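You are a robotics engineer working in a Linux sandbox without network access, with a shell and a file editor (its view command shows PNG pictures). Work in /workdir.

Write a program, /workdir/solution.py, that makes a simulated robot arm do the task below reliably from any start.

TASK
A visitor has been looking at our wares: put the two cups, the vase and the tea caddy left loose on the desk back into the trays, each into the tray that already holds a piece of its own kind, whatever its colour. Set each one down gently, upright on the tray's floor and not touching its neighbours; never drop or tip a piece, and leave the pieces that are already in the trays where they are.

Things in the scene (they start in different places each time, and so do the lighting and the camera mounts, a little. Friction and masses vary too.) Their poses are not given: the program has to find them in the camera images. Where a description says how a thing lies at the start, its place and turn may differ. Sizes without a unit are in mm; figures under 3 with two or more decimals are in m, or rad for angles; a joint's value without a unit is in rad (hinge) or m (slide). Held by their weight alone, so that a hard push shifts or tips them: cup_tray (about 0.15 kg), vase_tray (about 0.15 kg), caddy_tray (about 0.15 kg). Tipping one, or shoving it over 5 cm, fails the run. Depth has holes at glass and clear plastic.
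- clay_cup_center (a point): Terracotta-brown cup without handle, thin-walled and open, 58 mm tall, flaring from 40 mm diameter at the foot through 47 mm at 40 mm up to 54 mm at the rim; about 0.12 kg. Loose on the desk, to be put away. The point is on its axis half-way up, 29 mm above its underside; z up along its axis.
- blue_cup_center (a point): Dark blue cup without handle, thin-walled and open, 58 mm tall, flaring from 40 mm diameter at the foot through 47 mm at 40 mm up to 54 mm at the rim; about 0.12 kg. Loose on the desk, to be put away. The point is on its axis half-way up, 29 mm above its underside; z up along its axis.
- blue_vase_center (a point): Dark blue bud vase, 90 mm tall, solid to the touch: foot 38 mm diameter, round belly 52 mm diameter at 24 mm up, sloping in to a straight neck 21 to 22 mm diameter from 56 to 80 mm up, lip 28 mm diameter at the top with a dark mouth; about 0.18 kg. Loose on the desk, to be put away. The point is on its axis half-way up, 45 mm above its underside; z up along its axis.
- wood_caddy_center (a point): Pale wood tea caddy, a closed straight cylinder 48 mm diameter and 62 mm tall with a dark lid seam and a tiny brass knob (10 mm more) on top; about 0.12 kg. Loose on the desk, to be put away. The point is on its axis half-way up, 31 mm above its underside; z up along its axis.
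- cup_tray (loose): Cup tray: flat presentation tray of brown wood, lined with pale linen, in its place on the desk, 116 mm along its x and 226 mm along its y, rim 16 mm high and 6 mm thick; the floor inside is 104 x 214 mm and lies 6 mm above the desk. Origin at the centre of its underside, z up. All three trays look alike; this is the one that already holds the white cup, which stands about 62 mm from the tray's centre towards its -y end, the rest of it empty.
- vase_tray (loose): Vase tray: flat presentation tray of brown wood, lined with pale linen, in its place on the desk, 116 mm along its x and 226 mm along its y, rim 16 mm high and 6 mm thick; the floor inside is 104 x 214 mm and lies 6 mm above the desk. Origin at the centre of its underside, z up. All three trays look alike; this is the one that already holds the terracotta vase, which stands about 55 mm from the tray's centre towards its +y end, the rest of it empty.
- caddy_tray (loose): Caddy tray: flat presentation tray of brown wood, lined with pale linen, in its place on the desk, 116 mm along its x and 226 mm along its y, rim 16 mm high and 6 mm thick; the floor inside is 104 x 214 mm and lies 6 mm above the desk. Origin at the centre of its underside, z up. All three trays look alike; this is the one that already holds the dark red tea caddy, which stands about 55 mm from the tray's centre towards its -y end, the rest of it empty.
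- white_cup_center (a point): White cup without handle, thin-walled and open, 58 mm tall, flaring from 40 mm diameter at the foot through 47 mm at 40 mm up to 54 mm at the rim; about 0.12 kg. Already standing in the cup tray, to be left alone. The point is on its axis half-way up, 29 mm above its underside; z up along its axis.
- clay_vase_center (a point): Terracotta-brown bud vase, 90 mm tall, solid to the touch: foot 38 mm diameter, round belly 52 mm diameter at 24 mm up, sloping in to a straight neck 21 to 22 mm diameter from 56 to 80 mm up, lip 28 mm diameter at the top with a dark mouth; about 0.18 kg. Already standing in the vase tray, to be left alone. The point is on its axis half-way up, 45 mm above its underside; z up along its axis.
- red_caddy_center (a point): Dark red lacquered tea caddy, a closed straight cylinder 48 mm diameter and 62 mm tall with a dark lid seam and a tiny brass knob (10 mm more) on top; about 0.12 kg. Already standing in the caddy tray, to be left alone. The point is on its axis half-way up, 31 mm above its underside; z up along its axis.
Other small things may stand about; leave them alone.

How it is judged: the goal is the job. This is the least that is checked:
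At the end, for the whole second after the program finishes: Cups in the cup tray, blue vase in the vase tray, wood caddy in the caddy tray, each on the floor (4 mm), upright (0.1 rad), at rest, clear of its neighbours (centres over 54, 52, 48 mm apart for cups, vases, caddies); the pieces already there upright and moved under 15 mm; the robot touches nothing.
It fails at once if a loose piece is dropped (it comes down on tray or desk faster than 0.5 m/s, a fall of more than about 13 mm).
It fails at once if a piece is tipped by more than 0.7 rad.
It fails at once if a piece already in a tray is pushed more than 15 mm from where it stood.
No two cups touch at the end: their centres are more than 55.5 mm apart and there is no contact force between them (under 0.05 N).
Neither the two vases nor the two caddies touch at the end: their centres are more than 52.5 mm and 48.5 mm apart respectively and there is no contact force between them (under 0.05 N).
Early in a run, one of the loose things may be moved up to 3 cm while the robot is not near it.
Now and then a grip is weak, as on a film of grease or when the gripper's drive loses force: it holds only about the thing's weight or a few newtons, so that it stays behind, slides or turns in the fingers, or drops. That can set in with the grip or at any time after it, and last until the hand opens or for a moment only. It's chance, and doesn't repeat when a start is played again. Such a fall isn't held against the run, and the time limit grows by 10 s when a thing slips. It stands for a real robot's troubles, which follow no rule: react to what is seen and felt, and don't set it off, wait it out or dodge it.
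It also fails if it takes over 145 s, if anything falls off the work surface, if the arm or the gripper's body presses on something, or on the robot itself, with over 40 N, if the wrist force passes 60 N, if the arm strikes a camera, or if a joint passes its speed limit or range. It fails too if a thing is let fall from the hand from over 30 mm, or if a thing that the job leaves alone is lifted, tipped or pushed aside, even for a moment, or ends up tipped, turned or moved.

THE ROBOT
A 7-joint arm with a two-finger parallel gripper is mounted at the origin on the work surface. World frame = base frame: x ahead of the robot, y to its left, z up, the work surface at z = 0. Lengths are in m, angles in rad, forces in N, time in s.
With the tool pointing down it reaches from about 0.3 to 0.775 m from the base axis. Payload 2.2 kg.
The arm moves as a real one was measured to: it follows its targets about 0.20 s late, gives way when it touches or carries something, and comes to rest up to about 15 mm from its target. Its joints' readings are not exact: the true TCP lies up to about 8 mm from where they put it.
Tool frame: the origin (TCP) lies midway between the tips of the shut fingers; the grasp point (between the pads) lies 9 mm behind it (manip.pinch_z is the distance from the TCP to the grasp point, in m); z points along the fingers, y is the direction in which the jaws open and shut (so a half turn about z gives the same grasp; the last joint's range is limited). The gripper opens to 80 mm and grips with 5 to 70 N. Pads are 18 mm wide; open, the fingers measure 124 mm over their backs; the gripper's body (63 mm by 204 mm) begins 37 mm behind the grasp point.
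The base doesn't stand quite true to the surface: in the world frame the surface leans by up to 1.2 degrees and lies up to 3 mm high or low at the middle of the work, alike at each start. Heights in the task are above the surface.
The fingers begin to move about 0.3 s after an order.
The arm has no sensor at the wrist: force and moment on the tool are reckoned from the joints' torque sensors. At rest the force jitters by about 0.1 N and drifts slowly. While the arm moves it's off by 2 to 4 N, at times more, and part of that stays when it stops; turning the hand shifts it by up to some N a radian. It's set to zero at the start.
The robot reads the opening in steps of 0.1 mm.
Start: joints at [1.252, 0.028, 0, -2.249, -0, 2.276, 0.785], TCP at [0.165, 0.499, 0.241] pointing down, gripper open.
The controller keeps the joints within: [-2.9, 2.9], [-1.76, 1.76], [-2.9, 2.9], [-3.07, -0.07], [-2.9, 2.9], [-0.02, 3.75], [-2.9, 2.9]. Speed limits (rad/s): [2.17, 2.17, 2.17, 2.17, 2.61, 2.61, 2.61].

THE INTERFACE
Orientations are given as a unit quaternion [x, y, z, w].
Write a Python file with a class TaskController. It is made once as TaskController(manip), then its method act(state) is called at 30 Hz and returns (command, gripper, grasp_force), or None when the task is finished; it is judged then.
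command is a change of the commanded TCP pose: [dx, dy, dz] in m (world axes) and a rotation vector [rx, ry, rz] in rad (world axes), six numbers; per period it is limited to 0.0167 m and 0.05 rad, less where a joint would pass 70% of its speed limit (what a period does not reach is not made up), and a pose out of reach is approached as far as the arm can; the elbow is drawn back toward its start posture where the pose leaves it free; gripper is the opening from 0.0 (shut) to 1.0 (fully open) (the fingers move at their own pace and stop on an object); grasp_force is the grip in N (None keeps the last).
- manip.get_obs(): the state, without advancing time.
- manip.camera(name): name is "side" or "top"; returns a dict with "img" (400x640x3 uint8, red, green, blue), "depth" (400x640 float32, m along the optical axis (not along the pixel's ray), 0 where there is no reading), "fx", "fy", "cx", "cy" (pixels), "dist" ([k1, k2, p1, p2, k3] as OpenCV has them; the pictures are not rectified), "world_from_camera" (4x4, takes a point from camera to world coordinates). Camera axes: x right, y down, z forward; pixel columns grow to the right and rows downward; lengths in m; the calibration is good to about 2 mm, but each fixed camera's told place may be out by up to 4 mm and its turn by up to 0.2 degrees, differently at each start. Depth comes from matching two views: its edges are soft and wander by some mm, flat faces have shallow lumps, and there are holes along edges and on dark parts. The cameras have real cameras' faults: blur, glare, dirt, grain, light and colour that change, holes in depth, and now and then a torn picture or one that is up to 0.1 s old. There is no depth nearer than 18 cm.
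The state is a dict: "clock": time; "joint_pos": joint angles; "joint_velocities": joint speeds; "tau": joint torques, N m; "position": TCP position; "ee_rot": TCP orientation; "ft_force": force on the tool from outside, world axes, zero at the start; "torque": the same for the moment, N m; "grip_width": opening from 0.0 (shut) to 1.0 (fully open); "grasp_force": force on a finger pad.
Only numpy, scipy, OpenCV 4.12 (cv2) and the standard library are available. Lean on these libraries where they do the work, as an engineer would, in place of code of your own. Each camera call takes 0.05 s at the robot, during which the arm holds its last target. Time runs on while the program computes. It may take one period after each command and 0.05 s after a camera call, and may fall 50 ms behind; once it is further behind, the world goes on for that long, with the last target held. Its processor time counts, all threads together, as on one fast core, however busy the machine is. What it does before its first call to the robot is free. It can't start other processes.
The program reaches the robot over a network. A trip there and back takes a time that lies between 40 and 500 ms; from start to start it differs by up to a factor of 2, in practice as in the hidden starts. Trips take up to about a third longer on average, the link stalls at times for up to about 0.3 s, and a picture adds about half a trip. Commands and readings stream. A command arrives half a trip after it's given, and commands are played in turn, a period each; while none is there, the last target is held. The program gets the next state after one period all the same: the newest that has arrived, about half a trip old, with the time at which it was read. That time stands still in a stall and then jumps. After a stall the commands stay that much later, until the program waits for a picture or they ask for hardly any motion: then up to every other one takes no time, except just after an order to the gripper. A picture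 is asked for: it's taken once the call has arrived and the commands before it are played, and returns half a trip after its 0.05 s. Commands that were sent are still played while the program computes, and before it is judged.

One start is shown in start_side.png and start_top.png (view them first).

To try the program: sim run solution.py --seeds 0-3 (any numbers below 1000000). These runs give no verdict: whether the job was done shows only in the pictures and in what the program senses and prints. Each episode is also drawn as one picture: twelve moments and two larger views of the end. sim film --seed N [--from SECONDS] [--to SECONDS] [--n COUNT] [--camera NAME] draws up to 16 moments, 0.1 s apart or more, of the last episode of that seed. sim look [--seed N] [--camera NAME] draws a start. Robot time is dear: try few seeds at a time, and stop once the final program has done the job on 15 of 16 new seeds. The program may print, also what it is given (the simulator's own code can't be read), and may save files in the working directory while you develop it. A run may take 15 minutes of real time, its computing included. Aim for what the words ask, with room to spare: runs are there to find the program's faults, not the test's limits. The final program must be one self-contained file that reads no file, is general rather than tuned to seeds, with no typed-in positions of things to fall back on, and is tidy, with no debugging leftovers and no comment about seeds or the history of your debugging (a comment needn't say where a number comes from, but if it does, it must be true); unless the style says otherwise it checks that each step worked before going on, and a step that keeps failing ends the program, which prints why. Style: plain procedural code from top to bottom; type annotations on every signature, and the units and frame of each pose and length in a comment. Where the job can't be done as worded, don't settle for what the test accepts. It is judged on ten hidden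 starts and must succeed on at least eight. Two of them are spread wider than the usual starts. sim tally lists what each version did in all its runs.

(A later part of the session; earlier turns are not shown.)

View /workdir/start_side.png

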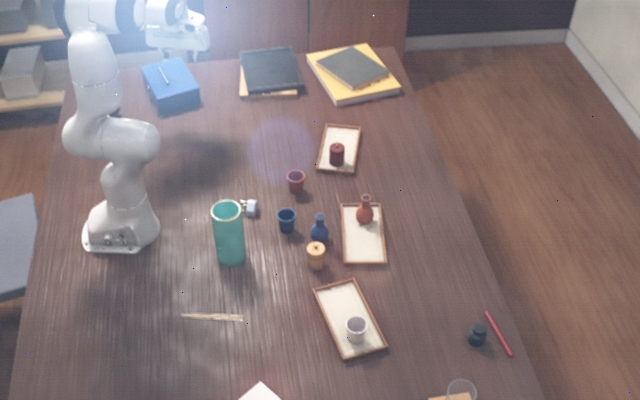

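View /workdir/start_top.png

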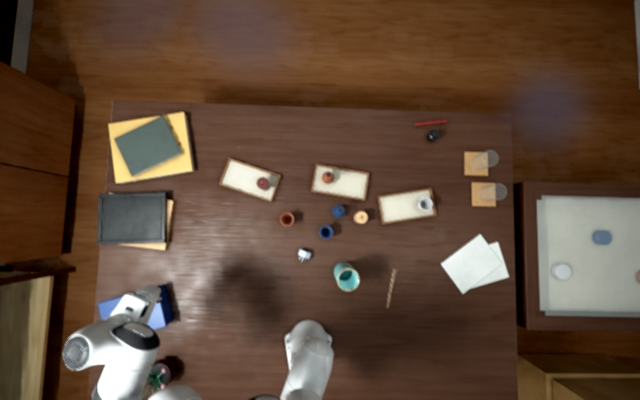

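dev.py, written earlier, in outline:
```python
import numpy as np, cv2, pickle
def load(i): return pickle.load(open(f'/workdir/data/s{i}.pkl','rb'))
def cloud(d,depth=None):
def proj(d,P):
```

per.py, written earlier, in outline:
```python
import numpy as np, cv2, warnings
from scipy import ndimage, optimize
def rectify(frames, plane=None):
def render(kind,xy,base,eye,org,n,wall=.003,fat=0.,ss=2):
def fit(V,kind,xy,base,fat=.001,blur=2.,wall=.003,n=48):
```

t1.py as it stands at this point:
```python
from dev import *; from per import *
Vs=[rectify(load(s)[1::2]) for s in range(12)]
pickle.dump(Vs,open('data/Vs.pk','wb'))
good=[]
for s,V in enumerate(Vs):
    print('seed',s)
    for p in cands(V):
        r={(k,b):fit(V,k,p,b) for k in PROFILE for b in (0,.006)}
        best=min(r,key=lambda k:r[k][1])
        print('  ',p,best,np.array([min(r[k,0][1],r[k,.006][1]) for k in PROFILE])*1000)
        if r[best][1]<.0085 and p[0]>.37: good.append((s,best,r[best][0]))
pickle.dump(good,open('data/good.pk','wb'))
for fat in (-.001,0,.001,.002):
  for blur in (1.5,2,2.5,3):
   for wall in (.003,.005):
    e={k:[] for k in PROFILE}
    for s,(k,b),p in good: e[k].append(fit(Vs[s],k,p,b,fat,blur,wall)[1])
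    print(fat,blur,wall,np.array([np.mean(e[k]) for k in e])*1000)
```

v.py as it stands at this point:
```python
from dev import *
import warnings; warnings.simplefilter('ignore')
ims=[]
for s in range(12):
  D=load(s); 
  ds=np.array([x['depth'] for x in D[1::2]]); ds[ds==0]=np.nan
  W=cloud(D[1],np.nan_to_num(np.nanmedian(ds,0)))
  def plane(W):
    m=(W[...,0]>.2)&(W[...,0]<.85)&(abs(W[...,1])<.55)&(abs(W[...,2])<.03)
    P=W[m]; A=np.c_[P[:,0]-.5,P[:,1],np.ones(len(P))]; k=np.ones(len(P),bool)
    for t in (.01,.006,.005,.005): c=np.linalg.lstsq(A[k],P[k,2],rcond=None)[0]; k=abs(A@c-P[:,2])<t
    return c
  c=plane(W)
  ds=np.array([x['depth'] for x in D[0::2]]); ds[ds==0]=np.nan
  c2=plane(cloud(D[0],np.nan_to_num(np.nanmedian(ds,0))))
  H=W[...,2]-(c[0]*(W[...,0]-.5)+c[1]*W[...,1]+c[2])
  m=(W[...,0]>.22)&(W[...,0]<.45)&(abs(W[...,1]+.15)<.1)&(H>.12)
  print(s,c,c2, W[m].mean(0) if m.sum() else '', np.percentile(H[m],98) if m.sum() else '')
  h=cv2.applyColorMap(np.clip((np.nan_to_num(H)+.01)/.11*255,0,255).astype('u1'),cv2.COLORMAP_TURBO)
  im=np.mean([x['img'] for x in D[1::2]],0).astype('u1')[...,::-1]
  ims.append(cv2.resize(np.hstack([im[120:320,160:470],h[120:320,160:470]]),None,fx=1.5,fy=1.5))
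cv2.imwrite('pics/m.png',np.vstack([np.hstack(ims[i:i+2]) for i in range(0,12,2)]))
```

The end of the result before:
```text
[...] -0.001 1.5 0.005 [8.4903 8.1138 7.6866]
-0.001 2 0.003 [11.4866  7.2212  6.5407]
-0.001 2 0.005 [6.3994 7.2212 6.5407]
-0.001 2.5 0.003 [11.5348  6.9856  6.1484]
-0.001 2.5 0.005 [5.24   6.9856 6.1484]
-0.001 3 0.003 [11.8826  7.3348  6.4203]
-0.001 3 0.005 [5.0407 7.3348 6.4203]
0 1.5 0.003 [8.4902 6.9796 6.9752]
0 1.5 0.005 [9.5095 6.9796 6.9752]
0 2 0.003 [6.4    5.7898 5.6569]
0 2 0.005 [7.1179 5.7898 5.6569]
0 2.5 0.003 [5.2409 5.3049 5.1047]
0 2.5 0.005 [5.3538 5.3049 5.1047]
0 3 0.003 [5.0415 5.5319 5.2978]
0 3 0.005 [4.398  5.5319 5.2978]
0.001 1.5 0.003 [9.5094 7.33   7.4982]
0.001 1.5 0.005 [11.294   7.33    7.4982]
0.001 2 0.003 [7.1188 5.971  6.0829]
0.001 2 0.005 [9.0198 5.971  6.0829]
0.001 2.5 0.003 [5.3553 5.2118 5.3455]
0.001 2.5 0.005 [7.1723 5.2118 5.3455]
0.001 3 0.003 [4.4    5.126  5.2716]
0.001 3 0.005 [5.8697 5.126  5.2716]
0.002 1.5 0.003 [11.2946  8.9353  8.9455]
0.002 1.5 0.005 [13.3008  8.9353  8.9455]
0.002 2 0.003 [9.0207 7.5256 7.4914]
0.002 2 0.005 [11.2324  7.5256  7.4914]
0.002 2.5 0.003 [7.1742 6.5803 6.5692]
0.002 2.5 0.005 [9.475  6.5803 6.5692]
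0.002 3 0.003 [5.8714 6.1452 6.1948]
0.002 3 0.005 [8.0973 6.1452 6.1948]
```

```bash
cd /workdir; cat >> per.py <<'E'
def outline(kind,xy,base,eye):
    zs,rs=PROFILE[kind]
    if kind=='caddy': zs,rs=zs[:2],rs[:2]
    z=np.linspace(0,zs[-1],24); s=eye[2]/(eye[2]-z-base); C=eye[:2]+(xy-eye[:2])*s[:,None]; Rr=np.interp(z,zs,rs)*s
    a=np.linspace(0,2*np.pi,72,endpoint=False); N=np.c_[np.cos(a),np.sin(a)]
    sup=C@N.T+Rr[:,None]; k=sup.argmax(0)
    return C[k]+Rr[k,None]*N,N
def edgefit(V,kind,xy,base,m=.012,full=False):
    P,N=outline(kind,xy,base,V['eye'])
    I=np.sqrt(np.maximum(V['img'],0)+8)
    o=np.arange(-m,m+1e-6,.0005); 
    d=np.stack(np.meshgrid(o,o,indexing='ij'),-1).reshape(-1,1,2)*V['eye'][2]/(V['eye'][2]-.04)
    def samp(Q):
        q=((Q-(X0,Y0))/CELL).astype('f4'); return cv2.remap(I,q[...,1],q[...,0],cv2.INTER_CUBIC)
    G=samp(P+d+.002*N)-samp(P+d-.002*N)
    L=G.mean(-1,keepdims=True); G=G-.65*L
    S=(np.linalg.norm(G,axis=-1)**.7).mean(1).reshape(len(o),len(o))
    a,b=np.unravel_index(S.argmax(),S.shape)
    return xy+np.array([o[a],o[b]]),S.max()/np.median(S)
E
cat > t2.py <<'E'
from dev import *; from per import *
Vs=pickle.load(open('data/Vs.pk','rb')); rows=[];A=[];B=[]
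for s,V in enumerate(Vs):
    S=rectify(load(s)[0::2],V['plane']); tiles=[];t2=[]; a=[];b=[]
    print('seed',s)
    for p in cands(V):
        r={k:fit(V,k,p,0,.001,2.8) for k in PROFILE}; k=min(r,key=lambda k:r[k][1])
        if r[k][1]>.012: continue
        i,j=((p-(X0,Y0))/CELL).astype(int); base=.006 if np.median(V['H'][i-24:i+25,j-24:j+25])>.0055 else 0
        p=fit(V,k,r[k][0],base,.001,2.8)[0]
        q,c=edgefit(V,k,p,base); q2,c2=edgefit(S,k,p,base,.016)
        print('  ',k,base,p,np.round((q-p)*1e3,1),round(c,2),np.round((q2-q)*1e3,1),round(c2,2))
        if base==0: a.append(q-p); b.append(np.r_[q2-q,q2-p])
        for W,qq,tl,n in((V,q,tiles,28),(S,q2,t2,44)):
            P,_=outline(k,qq,base,W['eye']); c=((P.mean(0)-(X0,Y0))/CELL).astype(int)-n
            im=W['img'][c[0]:c[0]+2*n,c[1]:c[1]+2*n,::-1]; im=np.clip(im*220/np.percentile(im,99),0,255).astype('u1'); f=130/(2*n)
            im=cv2.resize(im,(130,130),interpolation=cv2.INTER_CUBIC)
            for u in ((P[::3]-(X0,Y0))/CELL-c+.5)*f: im[int(np.clip(u[0],0,129)),int(np.clip(u[1],0,129))]=(0,255,0)
            tl.append(im)
    rows.append(np.hstack(tiles+t2)); A+=a; B+=list(b-np.mean(b,0))
print(np.mean(A,0),np.std(A,0),np.std(B,0))
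cv2.imwrite('pics/m.png',np.vstack(rows))
E
python3 t2.py
```

View /workdir/pics/m.png

```text
seed 0
   vase 0.006 [0.4122 0.4572] [0. 6.] 1.53 [-5.  5.] 2.47
   vase 0 [ 0.4312 -0.0742] [-1.5  0.5] 1.58 [-5.   2.5] 2.05
   cup 0 [0.4725 0.1687] [-1.  -0.5] 1.35 [-1. -5.] 1.82
   caddy 0 [0.4783 0.0355] [1. 2.] 2.22 [-7.5  1.5] 2.41
   cup 0.006 [ 0.4853 -0.3004] [  1.5 -12. ] 1.87 [-12.5   9. ] 1.83
   cup 0 [0.5244 0.2461] [0.5 3. ] 1.36 [-4.5 -5.5] 1.73
   caddy 0.006 [0.6286 0.0021] [0. 0.] 1.82 [-2.5  0.5] 2.04
seed 1
   vase 0.006 [ 0.397  -0.3612] [-1.   0.5] 1.89 [ 5.  -7.5] 2.98
   cup 0.006 [0.4101 0.3333] [1.  1.5] 1.64 [  7.  -17.5] 2.21
   caddy 0 [ 0.4321 -0.0597] [-2.5  0. ] 2.07 [ 5.  -8.5] 2.74
   cup 0 [ 0.5375 -0.1175] [-1.5 -5. ] 1.44 [ 6.5 -2.5] 2.22
   cup 0 [0.5402 0.2493] [-0.5  1.5] 1.37 [ 3.5 -9.5] 2.18
   vase 0 [ 0.5679 -0.2515] [ 1. -3.] 1.6 [ 4.  -4.5] 2.48
   caddy 0.006 [ 0.6848 -0.0985] [-2.5 -2. ] 1.71 [  6.5 -11. ] 2.45
seed 2
   cup 0 [ 0.4342 -0.1442] [-1. -4.] 1.36 [1.  2.5] 1.97
   caddy 0 [0.5047 0.0966] [1. 0.] 1.94 [3.5 5.5] 2.07
   caddy 0.006 [ 0.5164 -0.3248] [-2.5 -2. ] 1.81 [7. 8.] 2.56
   vase 0 [ 0.5258 -0.0443] [0.5 0.5] 1.55 [6.  5.5] 1.87
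   cup 0 [0.5775 0.026 ] [-3.5 -2.5] 1.3 [4.  0.5] 1.67
   vase 0.006 [0.6172 0.3786] [1.5 5.5] 1.54 [2.  4.5] 2.19
   cup 0.006 [ 0.6557 -0.1012] [ 9. -5.] 1.58 [-23.5 -10. ] 2.23
seed 3
   caddy 0 [0.4192 0.1556] [-1.5  7. ] 2.14 [ 2.5 -6. ] 2.09
   cup 0.006 [0.473 0.312] [-7.  -4.5] 1.36 [ 3.5 -7. ] 1.67
   vase 0.006 [ 0.515  -0.4001] [ 0.5 -1.5] 1.82 [ 0.5 -2. ] 2.75
   vase 0 [ 0.574 -0.006] [0.5 2. ] 1.59 [-0.5 -2.5] 2.04
   cup 0 [ 0.5786 -0.2093] [-5.5 -4.5] 1.38 [ 5.5 -9. ] 2.11
   cup 0 [0.6052 0.1207] [-2. -3.] 1.44 [2. 1.] 1.73
   caddy 0.006 [ 0.7094 -0.1   ] [-1.5 -2.5] 1.58 [ 2.  -2.5] 2.19
seed 4
   vase 0 [0.4283 0.2167] [-3.5  4.5] 1.92 [ 16.  -20.5] 1.38
   cup 0 [ 0.4706 -0.0774] [2.5 2. ] 1.44 [-7.5 -3.5] 1.87
   vase 0 [0.4796 0.1543] [-2.   1.5] 1.61 [-3.5  0.5] 1.67
   caddy 0.006 [ 0.518  -0.4395] [ 1.5 -0.5] 1.61 [-3. -7.] 2.41
   vase 0.006 [0.5461 0.4392] [ 1.5 -0.5] 1.54 [-6.   6.5] 1.67
   cup 0 [ 0.5566 -0.2061] [ 8.  -2.5] 1.42 [-5.5 -4.5] 1.81
   cup 0.006 [0.6101 0.0583] [5.  3.5] 1.37 [-9.5 -6.5] 1.56
seed 5
   caddy 0 [ 0.3906 -0.1487] [ 1.5 -1. ] 2.33 [-1.   8.5] 2.06
   vase 0 [0.4028 0.2366] [-1.  3.] 1.59 [-2.   7.5] 1.59
   cup 0 [0.4449 0.1467] [0.  1.5] 1.37 [-4.5 -3.5] 1.65
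   cup 0.006 [ 0.4789 -0.4004] [ 4. -2.] 1.64 [ 12. -14.] 1.99
   caddy 0.006 [0.5673 0.2787] [-0.5 -3. ] 1.99 [ 1.5 13. ] 1.83
   vase 0.006 [0.5843 0.0767] [-1.  0.] 1.69 [-1.5 13. ] 3.02
   cup 0 [ 0.6081 -0.247 ] [ 2.  -3.5] 1.4 [0.  7.5] 1.92
seed 6
   caddy 0 [ 0.4472 -0.0488] [0.5 0.5] 2.01 [7. 6.] 2.25
   cup 0 [0.4848 0.241 ] [ 1.  -0.5] 1.36 [6. 6.] 1.81
   cup 0.006 [ 0.5209 -0.4848] [ 1.  -3.5] 1.43 [8.  0.5] 2.15
   vase 0 [ 0.5412 -0.2483] [ 0. -3.] 1.61 [ 6.5 10. ] 2.14
   cup 0 [0.544  0.1649] [ 3.5 -4. ] 1.31 [7. 4.] 1.57
   caddy 0.006 [0.5644 0.3541] [ 0.5 -1.5] 1.85 [11.  8.] 1.65
   vase 0.006 [0.6021 0.0316] [1.5 0. ] 1.68 [7.5 9.5] 2.37
seed 7
   caddy 0 [0.4027 0.2809] [ 1.5 -0.5] 1.69 [-4.  4.] 2.38
   cup 0.006 [ 0.4158 -0.4778] [-4.5 -1. ] 1.69 [-6.  -0.5] 2.4
   cup 0 [ 0.4318 -0.0462] [ 1. -2.] 1.38 [-1.   9.5] 1.89
   vase 0 [0.433  0.0315] [-0.5  2.5] 1.61 [ -4.  -18.5] 1.54
   cup 0 [ 0.5079 -0.2634] [0. 0.] 1.43 [-7.5  1. ] 1.8
   vase 0.006 [0.5219 0.4451] [1. 3.] 1.35 [-3.5  7. ] 1.93
   caddy 0.006 [ 0.5518 -0.0456] [-2.  3.] 1.82 [-4.5  7. ] 2.0
seed 8
   vase 0.006 [ 0.4152 -0.2484] [-1.  -0.5] 1.69 [ 0.5 -0.5] 2.39
   cup 0 [0.4359 0.144 ] [2.  4.5] 1.41 [-5.5 -5.5] 1.9
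   vase 0 [ 0.4498 -0.0111] [-1. -2.] 1.62 [0.5 1.5] 2.1
   caddy 0 [ 0.5292 -0.1063] [ 2.5 -2.5] 2.04 [-1.5  0. ] 2.6
   cup 0 [ 0.5347 -0.2175] [5.5 1.5] 1.35 [-7.5 -3. ] 2.17
   caddy 0.006 [0.5635 0.2982] [-0.5 -1.5] 1.87 [-0.5 -4. ] 2.15
   cup 0.006 [ 0.6817 -0.0592] [8.5 2. ] 1.26 [-6.  -4.5] 1.91
seed 9
   vase 0.006 [0.3959 0.3864] [4.5 2.5] 1.56 [-16.5   6. ] 2.58
   caddy 0 [0.4632 0.0981] [0.5 2.5] 2.2 [-12.5   5. ] 2.25
   cup 0.006 [ 0.492  -0.4835] [-0.5 -4. ] 1.8 [-7.5  2.5] 2.02
   cup 0 [0.4987 0.1673] [3. 0.] 1.42 [-17.   -0.5] 1.86
   cup 0 [ 0.5147 -0.003 ] [ 6.  -3.5] 1.22 [-16.   2.] 2.66
   vase 0 [ 0.529  -0.1923] [ 2.  -2.5] 1.6 [-11.    7.5] 2.41
   caddy 0.006 [ 0.6648 -0.0312] [12.  -2.5] 1.63 [-18.    7.5] 1.92
seed 10
   caddy 0 [0.3909 0.1788] [-4.5  6.5] 1.96 [-4.5  3. ] 1.97
   cup 0 [0.431 0.089] [ 3.5 -0.5] 1.33 [-10.5  10.5] 1.85
   cup 0 [ 0.4617 -0.1689] [2.5 0. ] 1.26 [-8.5  6.5] 1.84
   vase 0 [ 0.5067 -0.0231] [-0.5 -0.5] 1.58 [-6.   9.5] 2.01
   vase 0.006 [0.5093 0.2866] [-1.5 -1. ] 1.74 [-5.5 10. ] 1.8
   cup 0.006 [ 0.5439 -0.3479] [  7. -12.] 1.46 [-10.5  14. ] 2.06
   caddy 0.006 [ 0.7109 -0.0174] [-2.  0.] 1.56 [-4.5  7. ] 1.93
seed 11
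   caddy 0 [ 0.395  -0.1365] [-0.5  0. ] 2.27 [3.5 8.5] 2.47
   cup 0 [0.4008 0.169 ] [ 2. -2.] 1.39 [3. 8.] 1.93
   caddy 0.006 [0.4404 0.3474] [1.  1.5] 2.07 [3.5 7. ] 2.12
   vase 0.006 [ 0.479  -0.3358] [0.5 6.5] 1.61 [ 3.5 -1.5] 2.68
   cup 0 [ 0.4916 -0.0432] [-1.5  2.5] 1.3 [4. 7.] 1.78
   vase 0 [ 0.5704 -0.2414] [-1.5  2.5] 1.36 [4.5 4.5] 2.05
   cup 0.006 [ 0.5882 -0.0814] [12.  -2.5] 3.67 [-28.  -12.5] 2.73
[ 0.0004 -0.    ] [0.0025 0.0028] [0.0033 0.0048 0.0028 0.0044]
```

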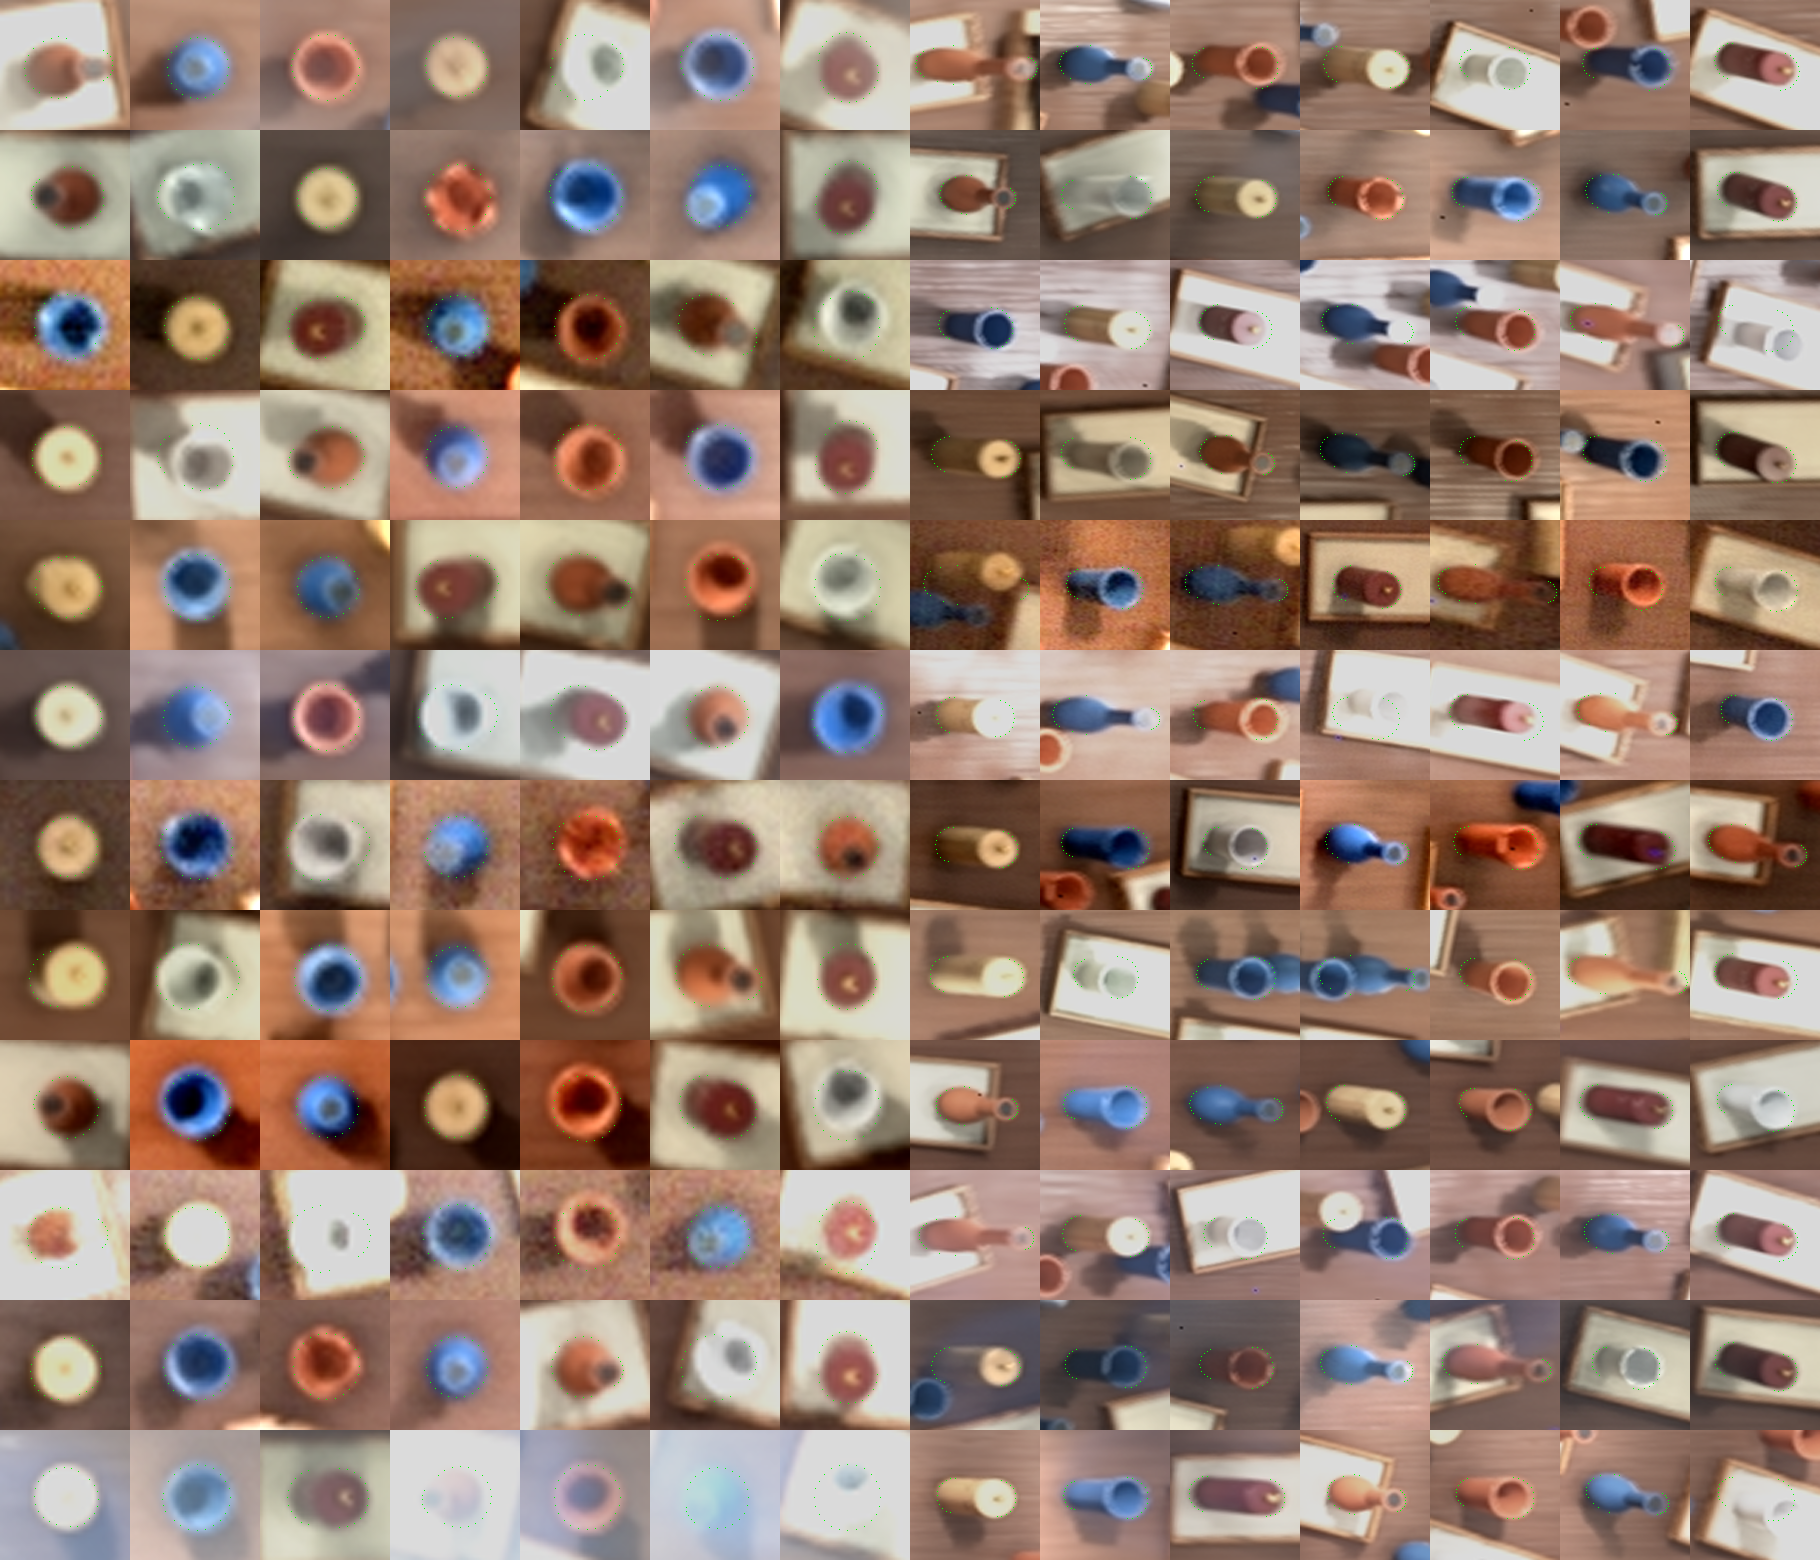

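```bash
cd /workdir; cat > t3.py <<'E'
from dev import *
from scipy.spatial.transform import Rotation as R
L,P=pickle.load(open('data/e1_6561.pkl','rb'))
ims=[];pr=[];rg=[]
for s,tp,st in P[1:]:
  W=cloud(tp); ok=np.isfinite(W[...,0]); ax=-R.from_quat(st['ee_rot']).as_matrix()[:,2]
  Q=W[ok]-st['position']; h=Q@ax; Q=Q-h[:,None]*ax; az=np.arctan2(*st['position'][1::-1])
  rad=Q[:,0]*np.cos(az)+Q[:,1]*np.sin(az); tan=-Q[:,0]*np.sin(az)+Q[:,1]*np.cos(az)
  im=np.zeros((450,450,3),'u1'); m=(h>.22)&(abs(rad)<.11)&(abs(tan)<.11)
  col=cv2.applyColorMap(np.clip((h[m]-.22)/.1*255,0,255).astype('u1')[:,None],cv2.COLORMAP_TURBO)[:,0]
  for a,b,c in zip(rad[m],tan[m],col): cv2.circle(im,(int(225-b*2000),int(225-a*2000)),3,tuple(map(int,c)),-1)
  cv2.circle(im,(225,225),88,(255,255,255)); ims.append(im)
  im=np.zeros((450,450,3),'u1'); m=(h>.0)&(abs(rad)<.11)&(abs(tan)<.02)
  for a,b in zip(rad[m],h[m]): cv2.circle(im,(int(225+a*2000),int(450-(b-.1)*2000)),1,(255,255,255),-1)
  pr.append(im); print(np.median(h[(np.hypot(rad,tan)<.015)&(h>.2)]), st['joint_pos'])
cv2.imwrite('pics/m.png',np.vstack([np.hstack(x) for x in (ims[:4],ims[4:],pr[:4],pr[4:])]))
E
python3 t3.py
```

View /workdir/pics/m.png

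```text
0.2929097755487906 [ 0.6933 -0.011  -0.1842 -2.3032 -0.0099  2.2881  0.7098]
0.2917738932233488 [ 0.5532  0.2211 -0.0439 -2.3484 -0.0069  2.5531  0.7093]
0.29135577285008757 [ 0.1464  0.1809 -0.1428 -2.4028  0.049   2.5669  0.7369]
0.29074893348911235 [-0.0745  0.1809  0.0744 -2.3938 -0.0115  2.567  -0.7584]
0.29029358497884217 [-0.0219  0.6062  0.0249 -1.7073 -0.0115  2.3233 -0.7639]
0.2909523236951078 [-0.5239  0.5107 -0.1607 -1.8802  0.1279  2.3806  0.0191]
0.2914986917613396 [-0.5345  0.2943  0.1532 -2.2382 -0.081   2.5106 -1.0964]
0.2901129626451191 [-0.4621  0.292   0.0816 -2.2382 -0.053   2.5114 -1.1172]
```

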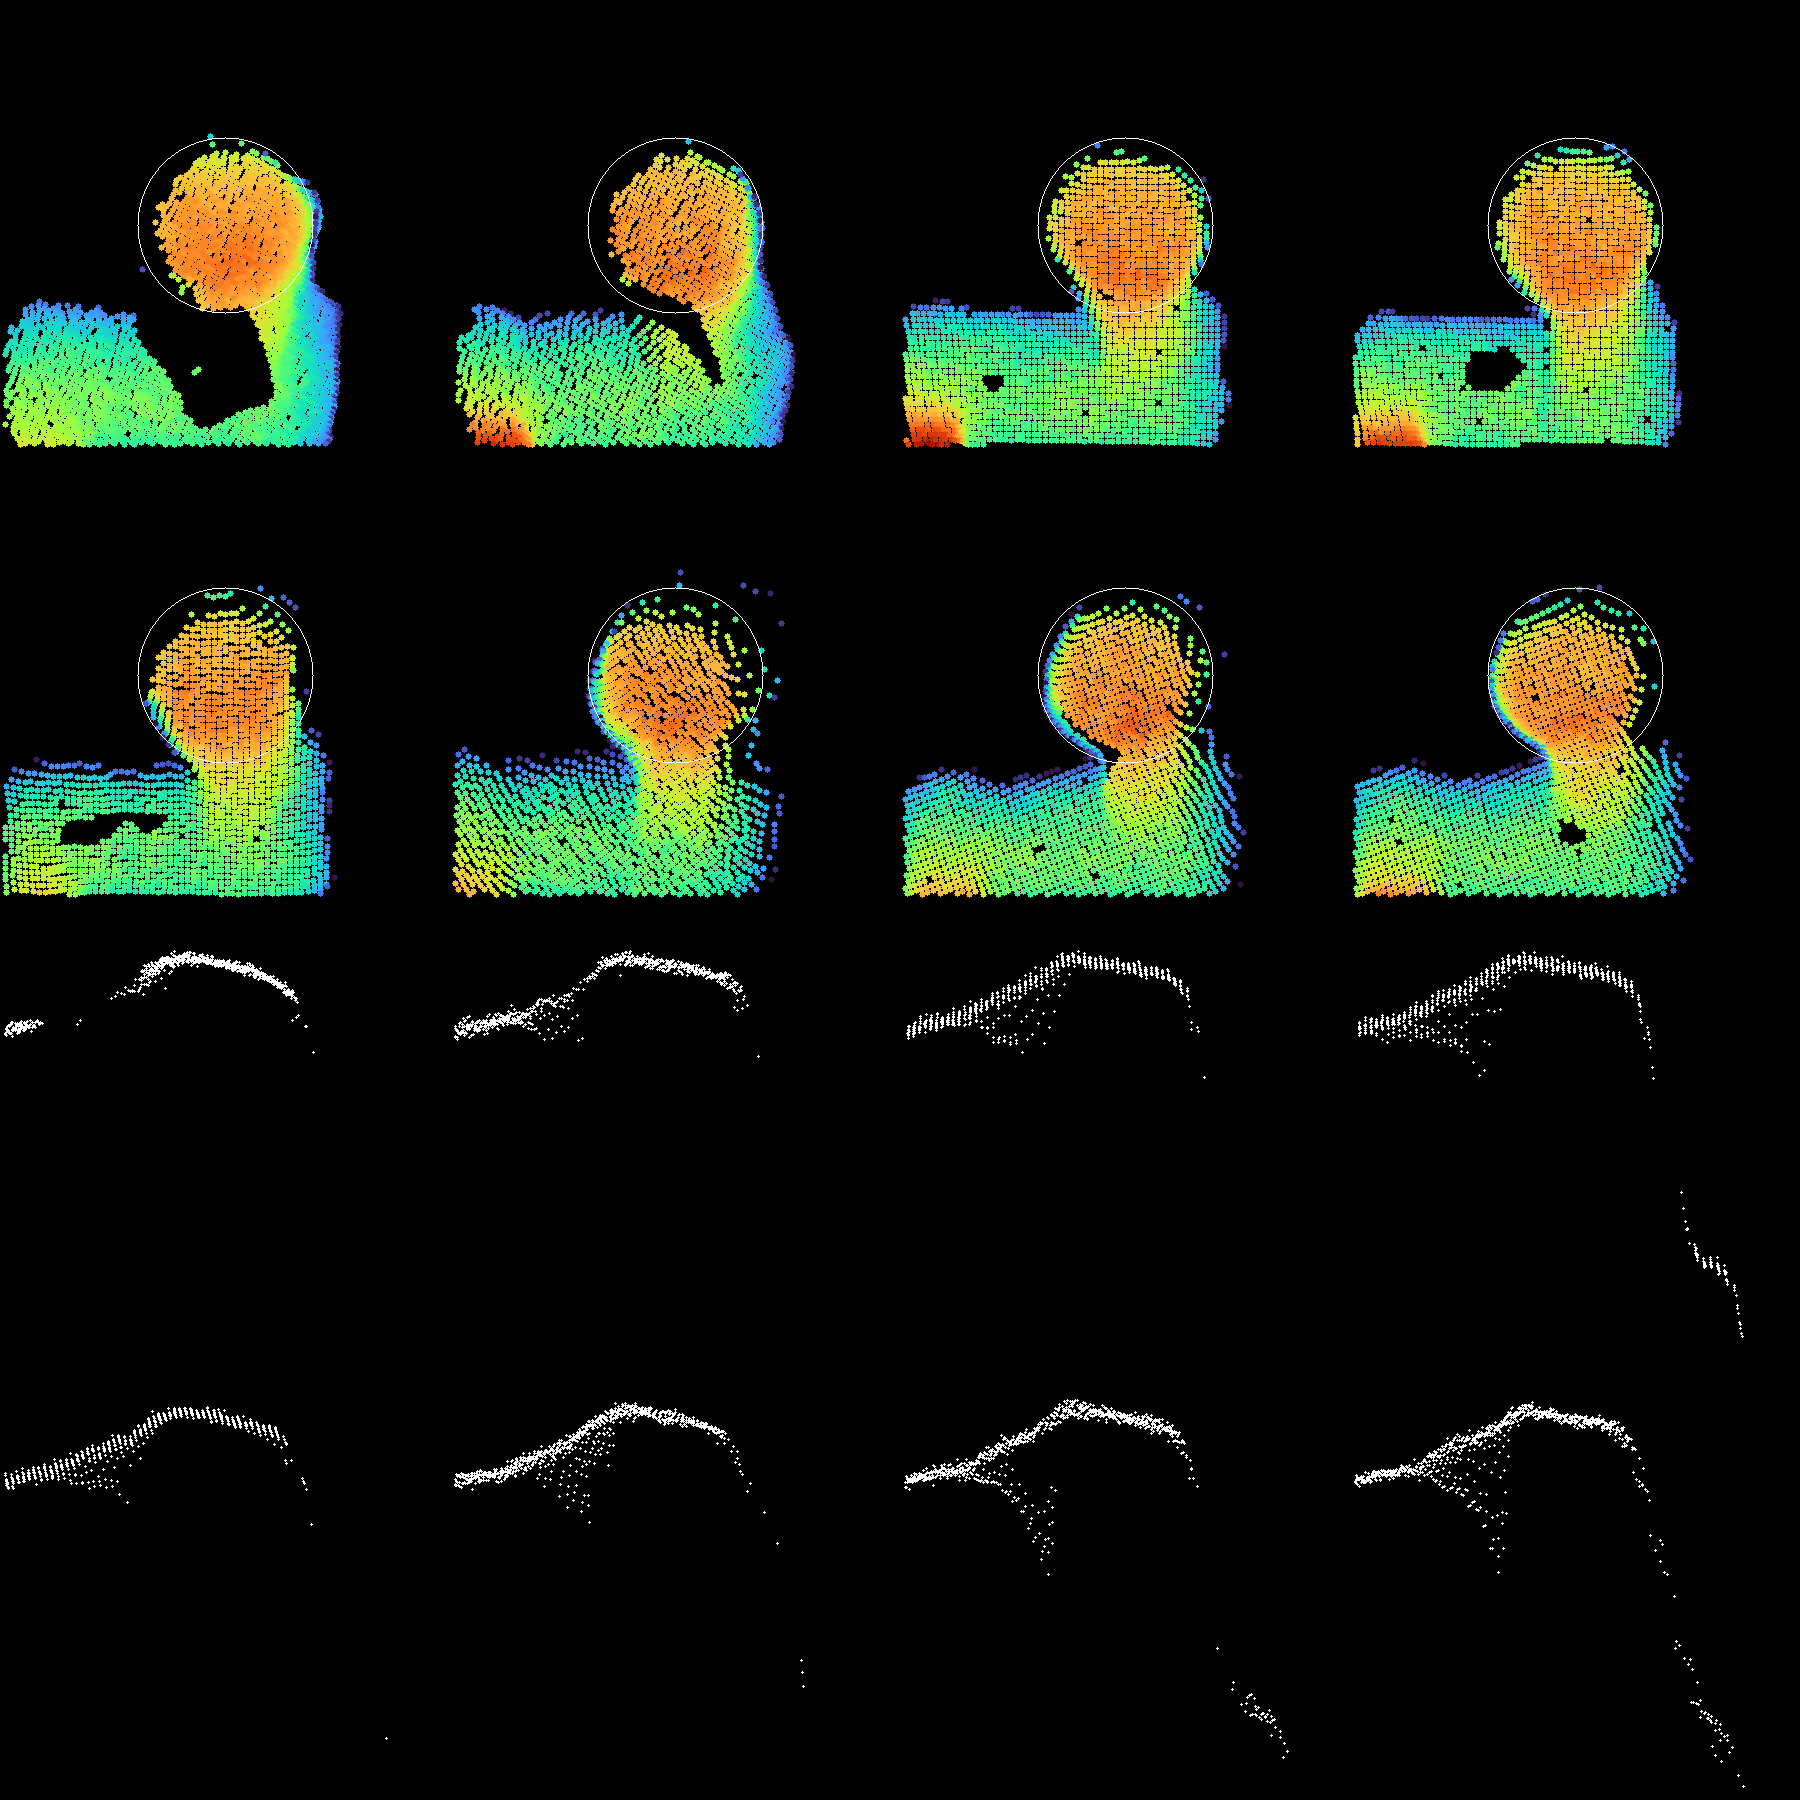

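```bash
cd /workdir; cat > t4.py <<'E'
from dev import *; from per import *
Vs=pickle.load(open('data/Vs.pk','rb')); out={k:[] for k in PROFILE}
for s,V in enumerate(Vs):
    for p in cands(V):
        r={k:fit(V,k,p,0,.001,2.5) for k in PROFILE}; k=min(r,key=lambda k:r[k][1])
        if r[k][1]>.012: continue
        i,j=((p-(X0,Y0))/CELL).astype(int); base=.006 if np.median(V['H'][i-24:i+25,j-24:j+25])>.0055 else 0
        pk=cv2.GaussianBlur(V['H'],(0,0),1.)[i-20:i+21,j-20:j+21].max()-base
        r={k:fit(V,k,p,base,.001,2.7) for k in PROFILE}; k=min(r,key=lambda k:r[k][1])
        out[k].append((pk,r[k][2].max()-base,r[k][1],sorted(x[1] for x in r.values())[1],s))
for k in out: print(k); print(np.array(sorted(out[k])).T*1000)
E
python3 t4.py | sed 's/\.\([0-9]\)[0-9]*/.\1/g; s/  */ /g'
```

```text
cup
[[ 36.0 36.8 37.4 37.5 37.5 38.9 39.5 39.6 39.9 40.1 40.3 40.6 41.1 41.1
 41.4 41.5 41.9 42.3 42.5 42.7 42.8 43.1 43.1 43.3 43.6 43.7 44.2 44.5
 44.7 44.8 45.0 45.7 45.8 46.9 47.2 48.0]
 [ 43.2 43.1 41.7 45.1 45.2 47.0 46.7 46.8 46.3 45.3 46.8 45.7 47.1 44.1
 48.0 45.9 48.6 47.2 47.0 48.1 46.9 46.9 45.8 47.4 46.8 47.9 47.2 46.1
 48.3 48.1 48.5 47.8 49.5 49.1 49.4 49.5]
 [ 7.7 8.2 7.1 7.9 9.0 8.4 8.1 7.2 9.3 8.1 7.8 8.8 8.9 6.5
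 7.4 7.8 8.4 7.3 6.8 8.1 9.1 8.5 7.9 8.9 8.0 7.8 6.8 7.5
 8.3 7.9 9.4 7.1 8.5 8.1 10.2 5.1]
 [ 25.8 24.8 25.1 25.8 25.9 24.6 24.4 25.6 25.1 25.8 26.2 24.9 24.6 24.0
 25.6 25.0 23.9 23.2 23.9 23.5 23.9 23.1 25.5 25.1 22.9 24.1 23.2 23.8
 23.2 22.0 23.0 23.2 22.1 20.4 22.2 19.1]
 [11000. 4000. 7000. 10000. 10000. 3000. 4000. 11000. 8000. 2000. 4000. 2000. 8000. 9000.
 5000. 11000. 1000. 6000. 8000. 0. 9000. 0. 1000. 7000. 3000. 6000. 2000. 5000.
 10000. 1000. 3000. 0. 6000. 5000. 7000. 9000. ]]
vase
[[ 65.5 86.6 86.8 86.9 87.4 87.4 88.2 88.3 88.5 88.6 88.7 88.8 88.8 88.9
 88.9 89.0 89.2 89.5 89.8 90.0 90.1 90.2 90.6 90.9 91.1]
 [ 89.5 89.5 89.5 89.5 89.5 89.5 89.5 89.5 89.5 89.5 89.5 89.5 89.5 89.5
 89.5 89.5 89.5 89.5 89.5 89.5 89.5 89.5 89.5 89.5 89.5]
 [ 9.4 7.8 7.8 6.6 8.1 5.9 6.7 5.6 6.0 5.7 9.6 4.7 8.4 4.4
 5.9 4.5 4.5 8.3 6.2 3.4 3.3 5.8 6.2 5.1 6.2]
 [ 9.4 13.8 13.4 12.1 13.4 12.3 12.5 10.5 12.7 12.3 15.8 11.7 14.2 11.4
 12.8 11.9 11.0 14.0 12.3 10.5 11.1 10.8 12.1 12.9 13.6 ]
 [ 4000. 2000. 4000. 8000. 0. 9000. 3000. 0. 5000. 6000. 9000. 5000. 6000. 1000.
 8000. 10000. 3000. 1000. 10000. 7000. 2000. 11000. 4000. 11000. 7000. ]]
caddy
[[ 62.0 64.2 64.3 64.3 64.6 64.7 64.7 64.9 64.9 65.1 65.3 65.4 65.6 65.8
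 66.2 66.3 66.7 66.8 67.0 67.1 67.2 67.6 67.8]
 [ 66.2 66.4 66.2 66.5 66.2 66.3 66.5 66.2 66.5 66.4 66.2 66.4 66.5 66.3
 66.1 66.4 66.2 66.2 66.0 66.1 66.3 66.2 66.4]
 [ 6.8 4.1 7.5 8.9 5.6 8.1 6.4 3.9 6.6 4.9 6.0 9.4 5.6 6.1
 5.3 5.8 4.2 8.0 8.0 5.9 6.8 5.7 5.1]
 [ 11.5 11.5 10.0 9.5 9.7 10.1 11.3 10.5 9.7 12.1 9.6 11.8 9.8 9.6
 9.2 10.0 9.7 9.8 9.3 9.5 9.6 9.9 13.1]
 [ 7000. 9000. 8000. 8000. 0. 3000. 4000. 1000. 6000. 10000. 3000. 11000. 1000. 10000.
 11000. 7000. 2000. 5000. 6000. 9000. 2000. 0. 5000. ]]
```

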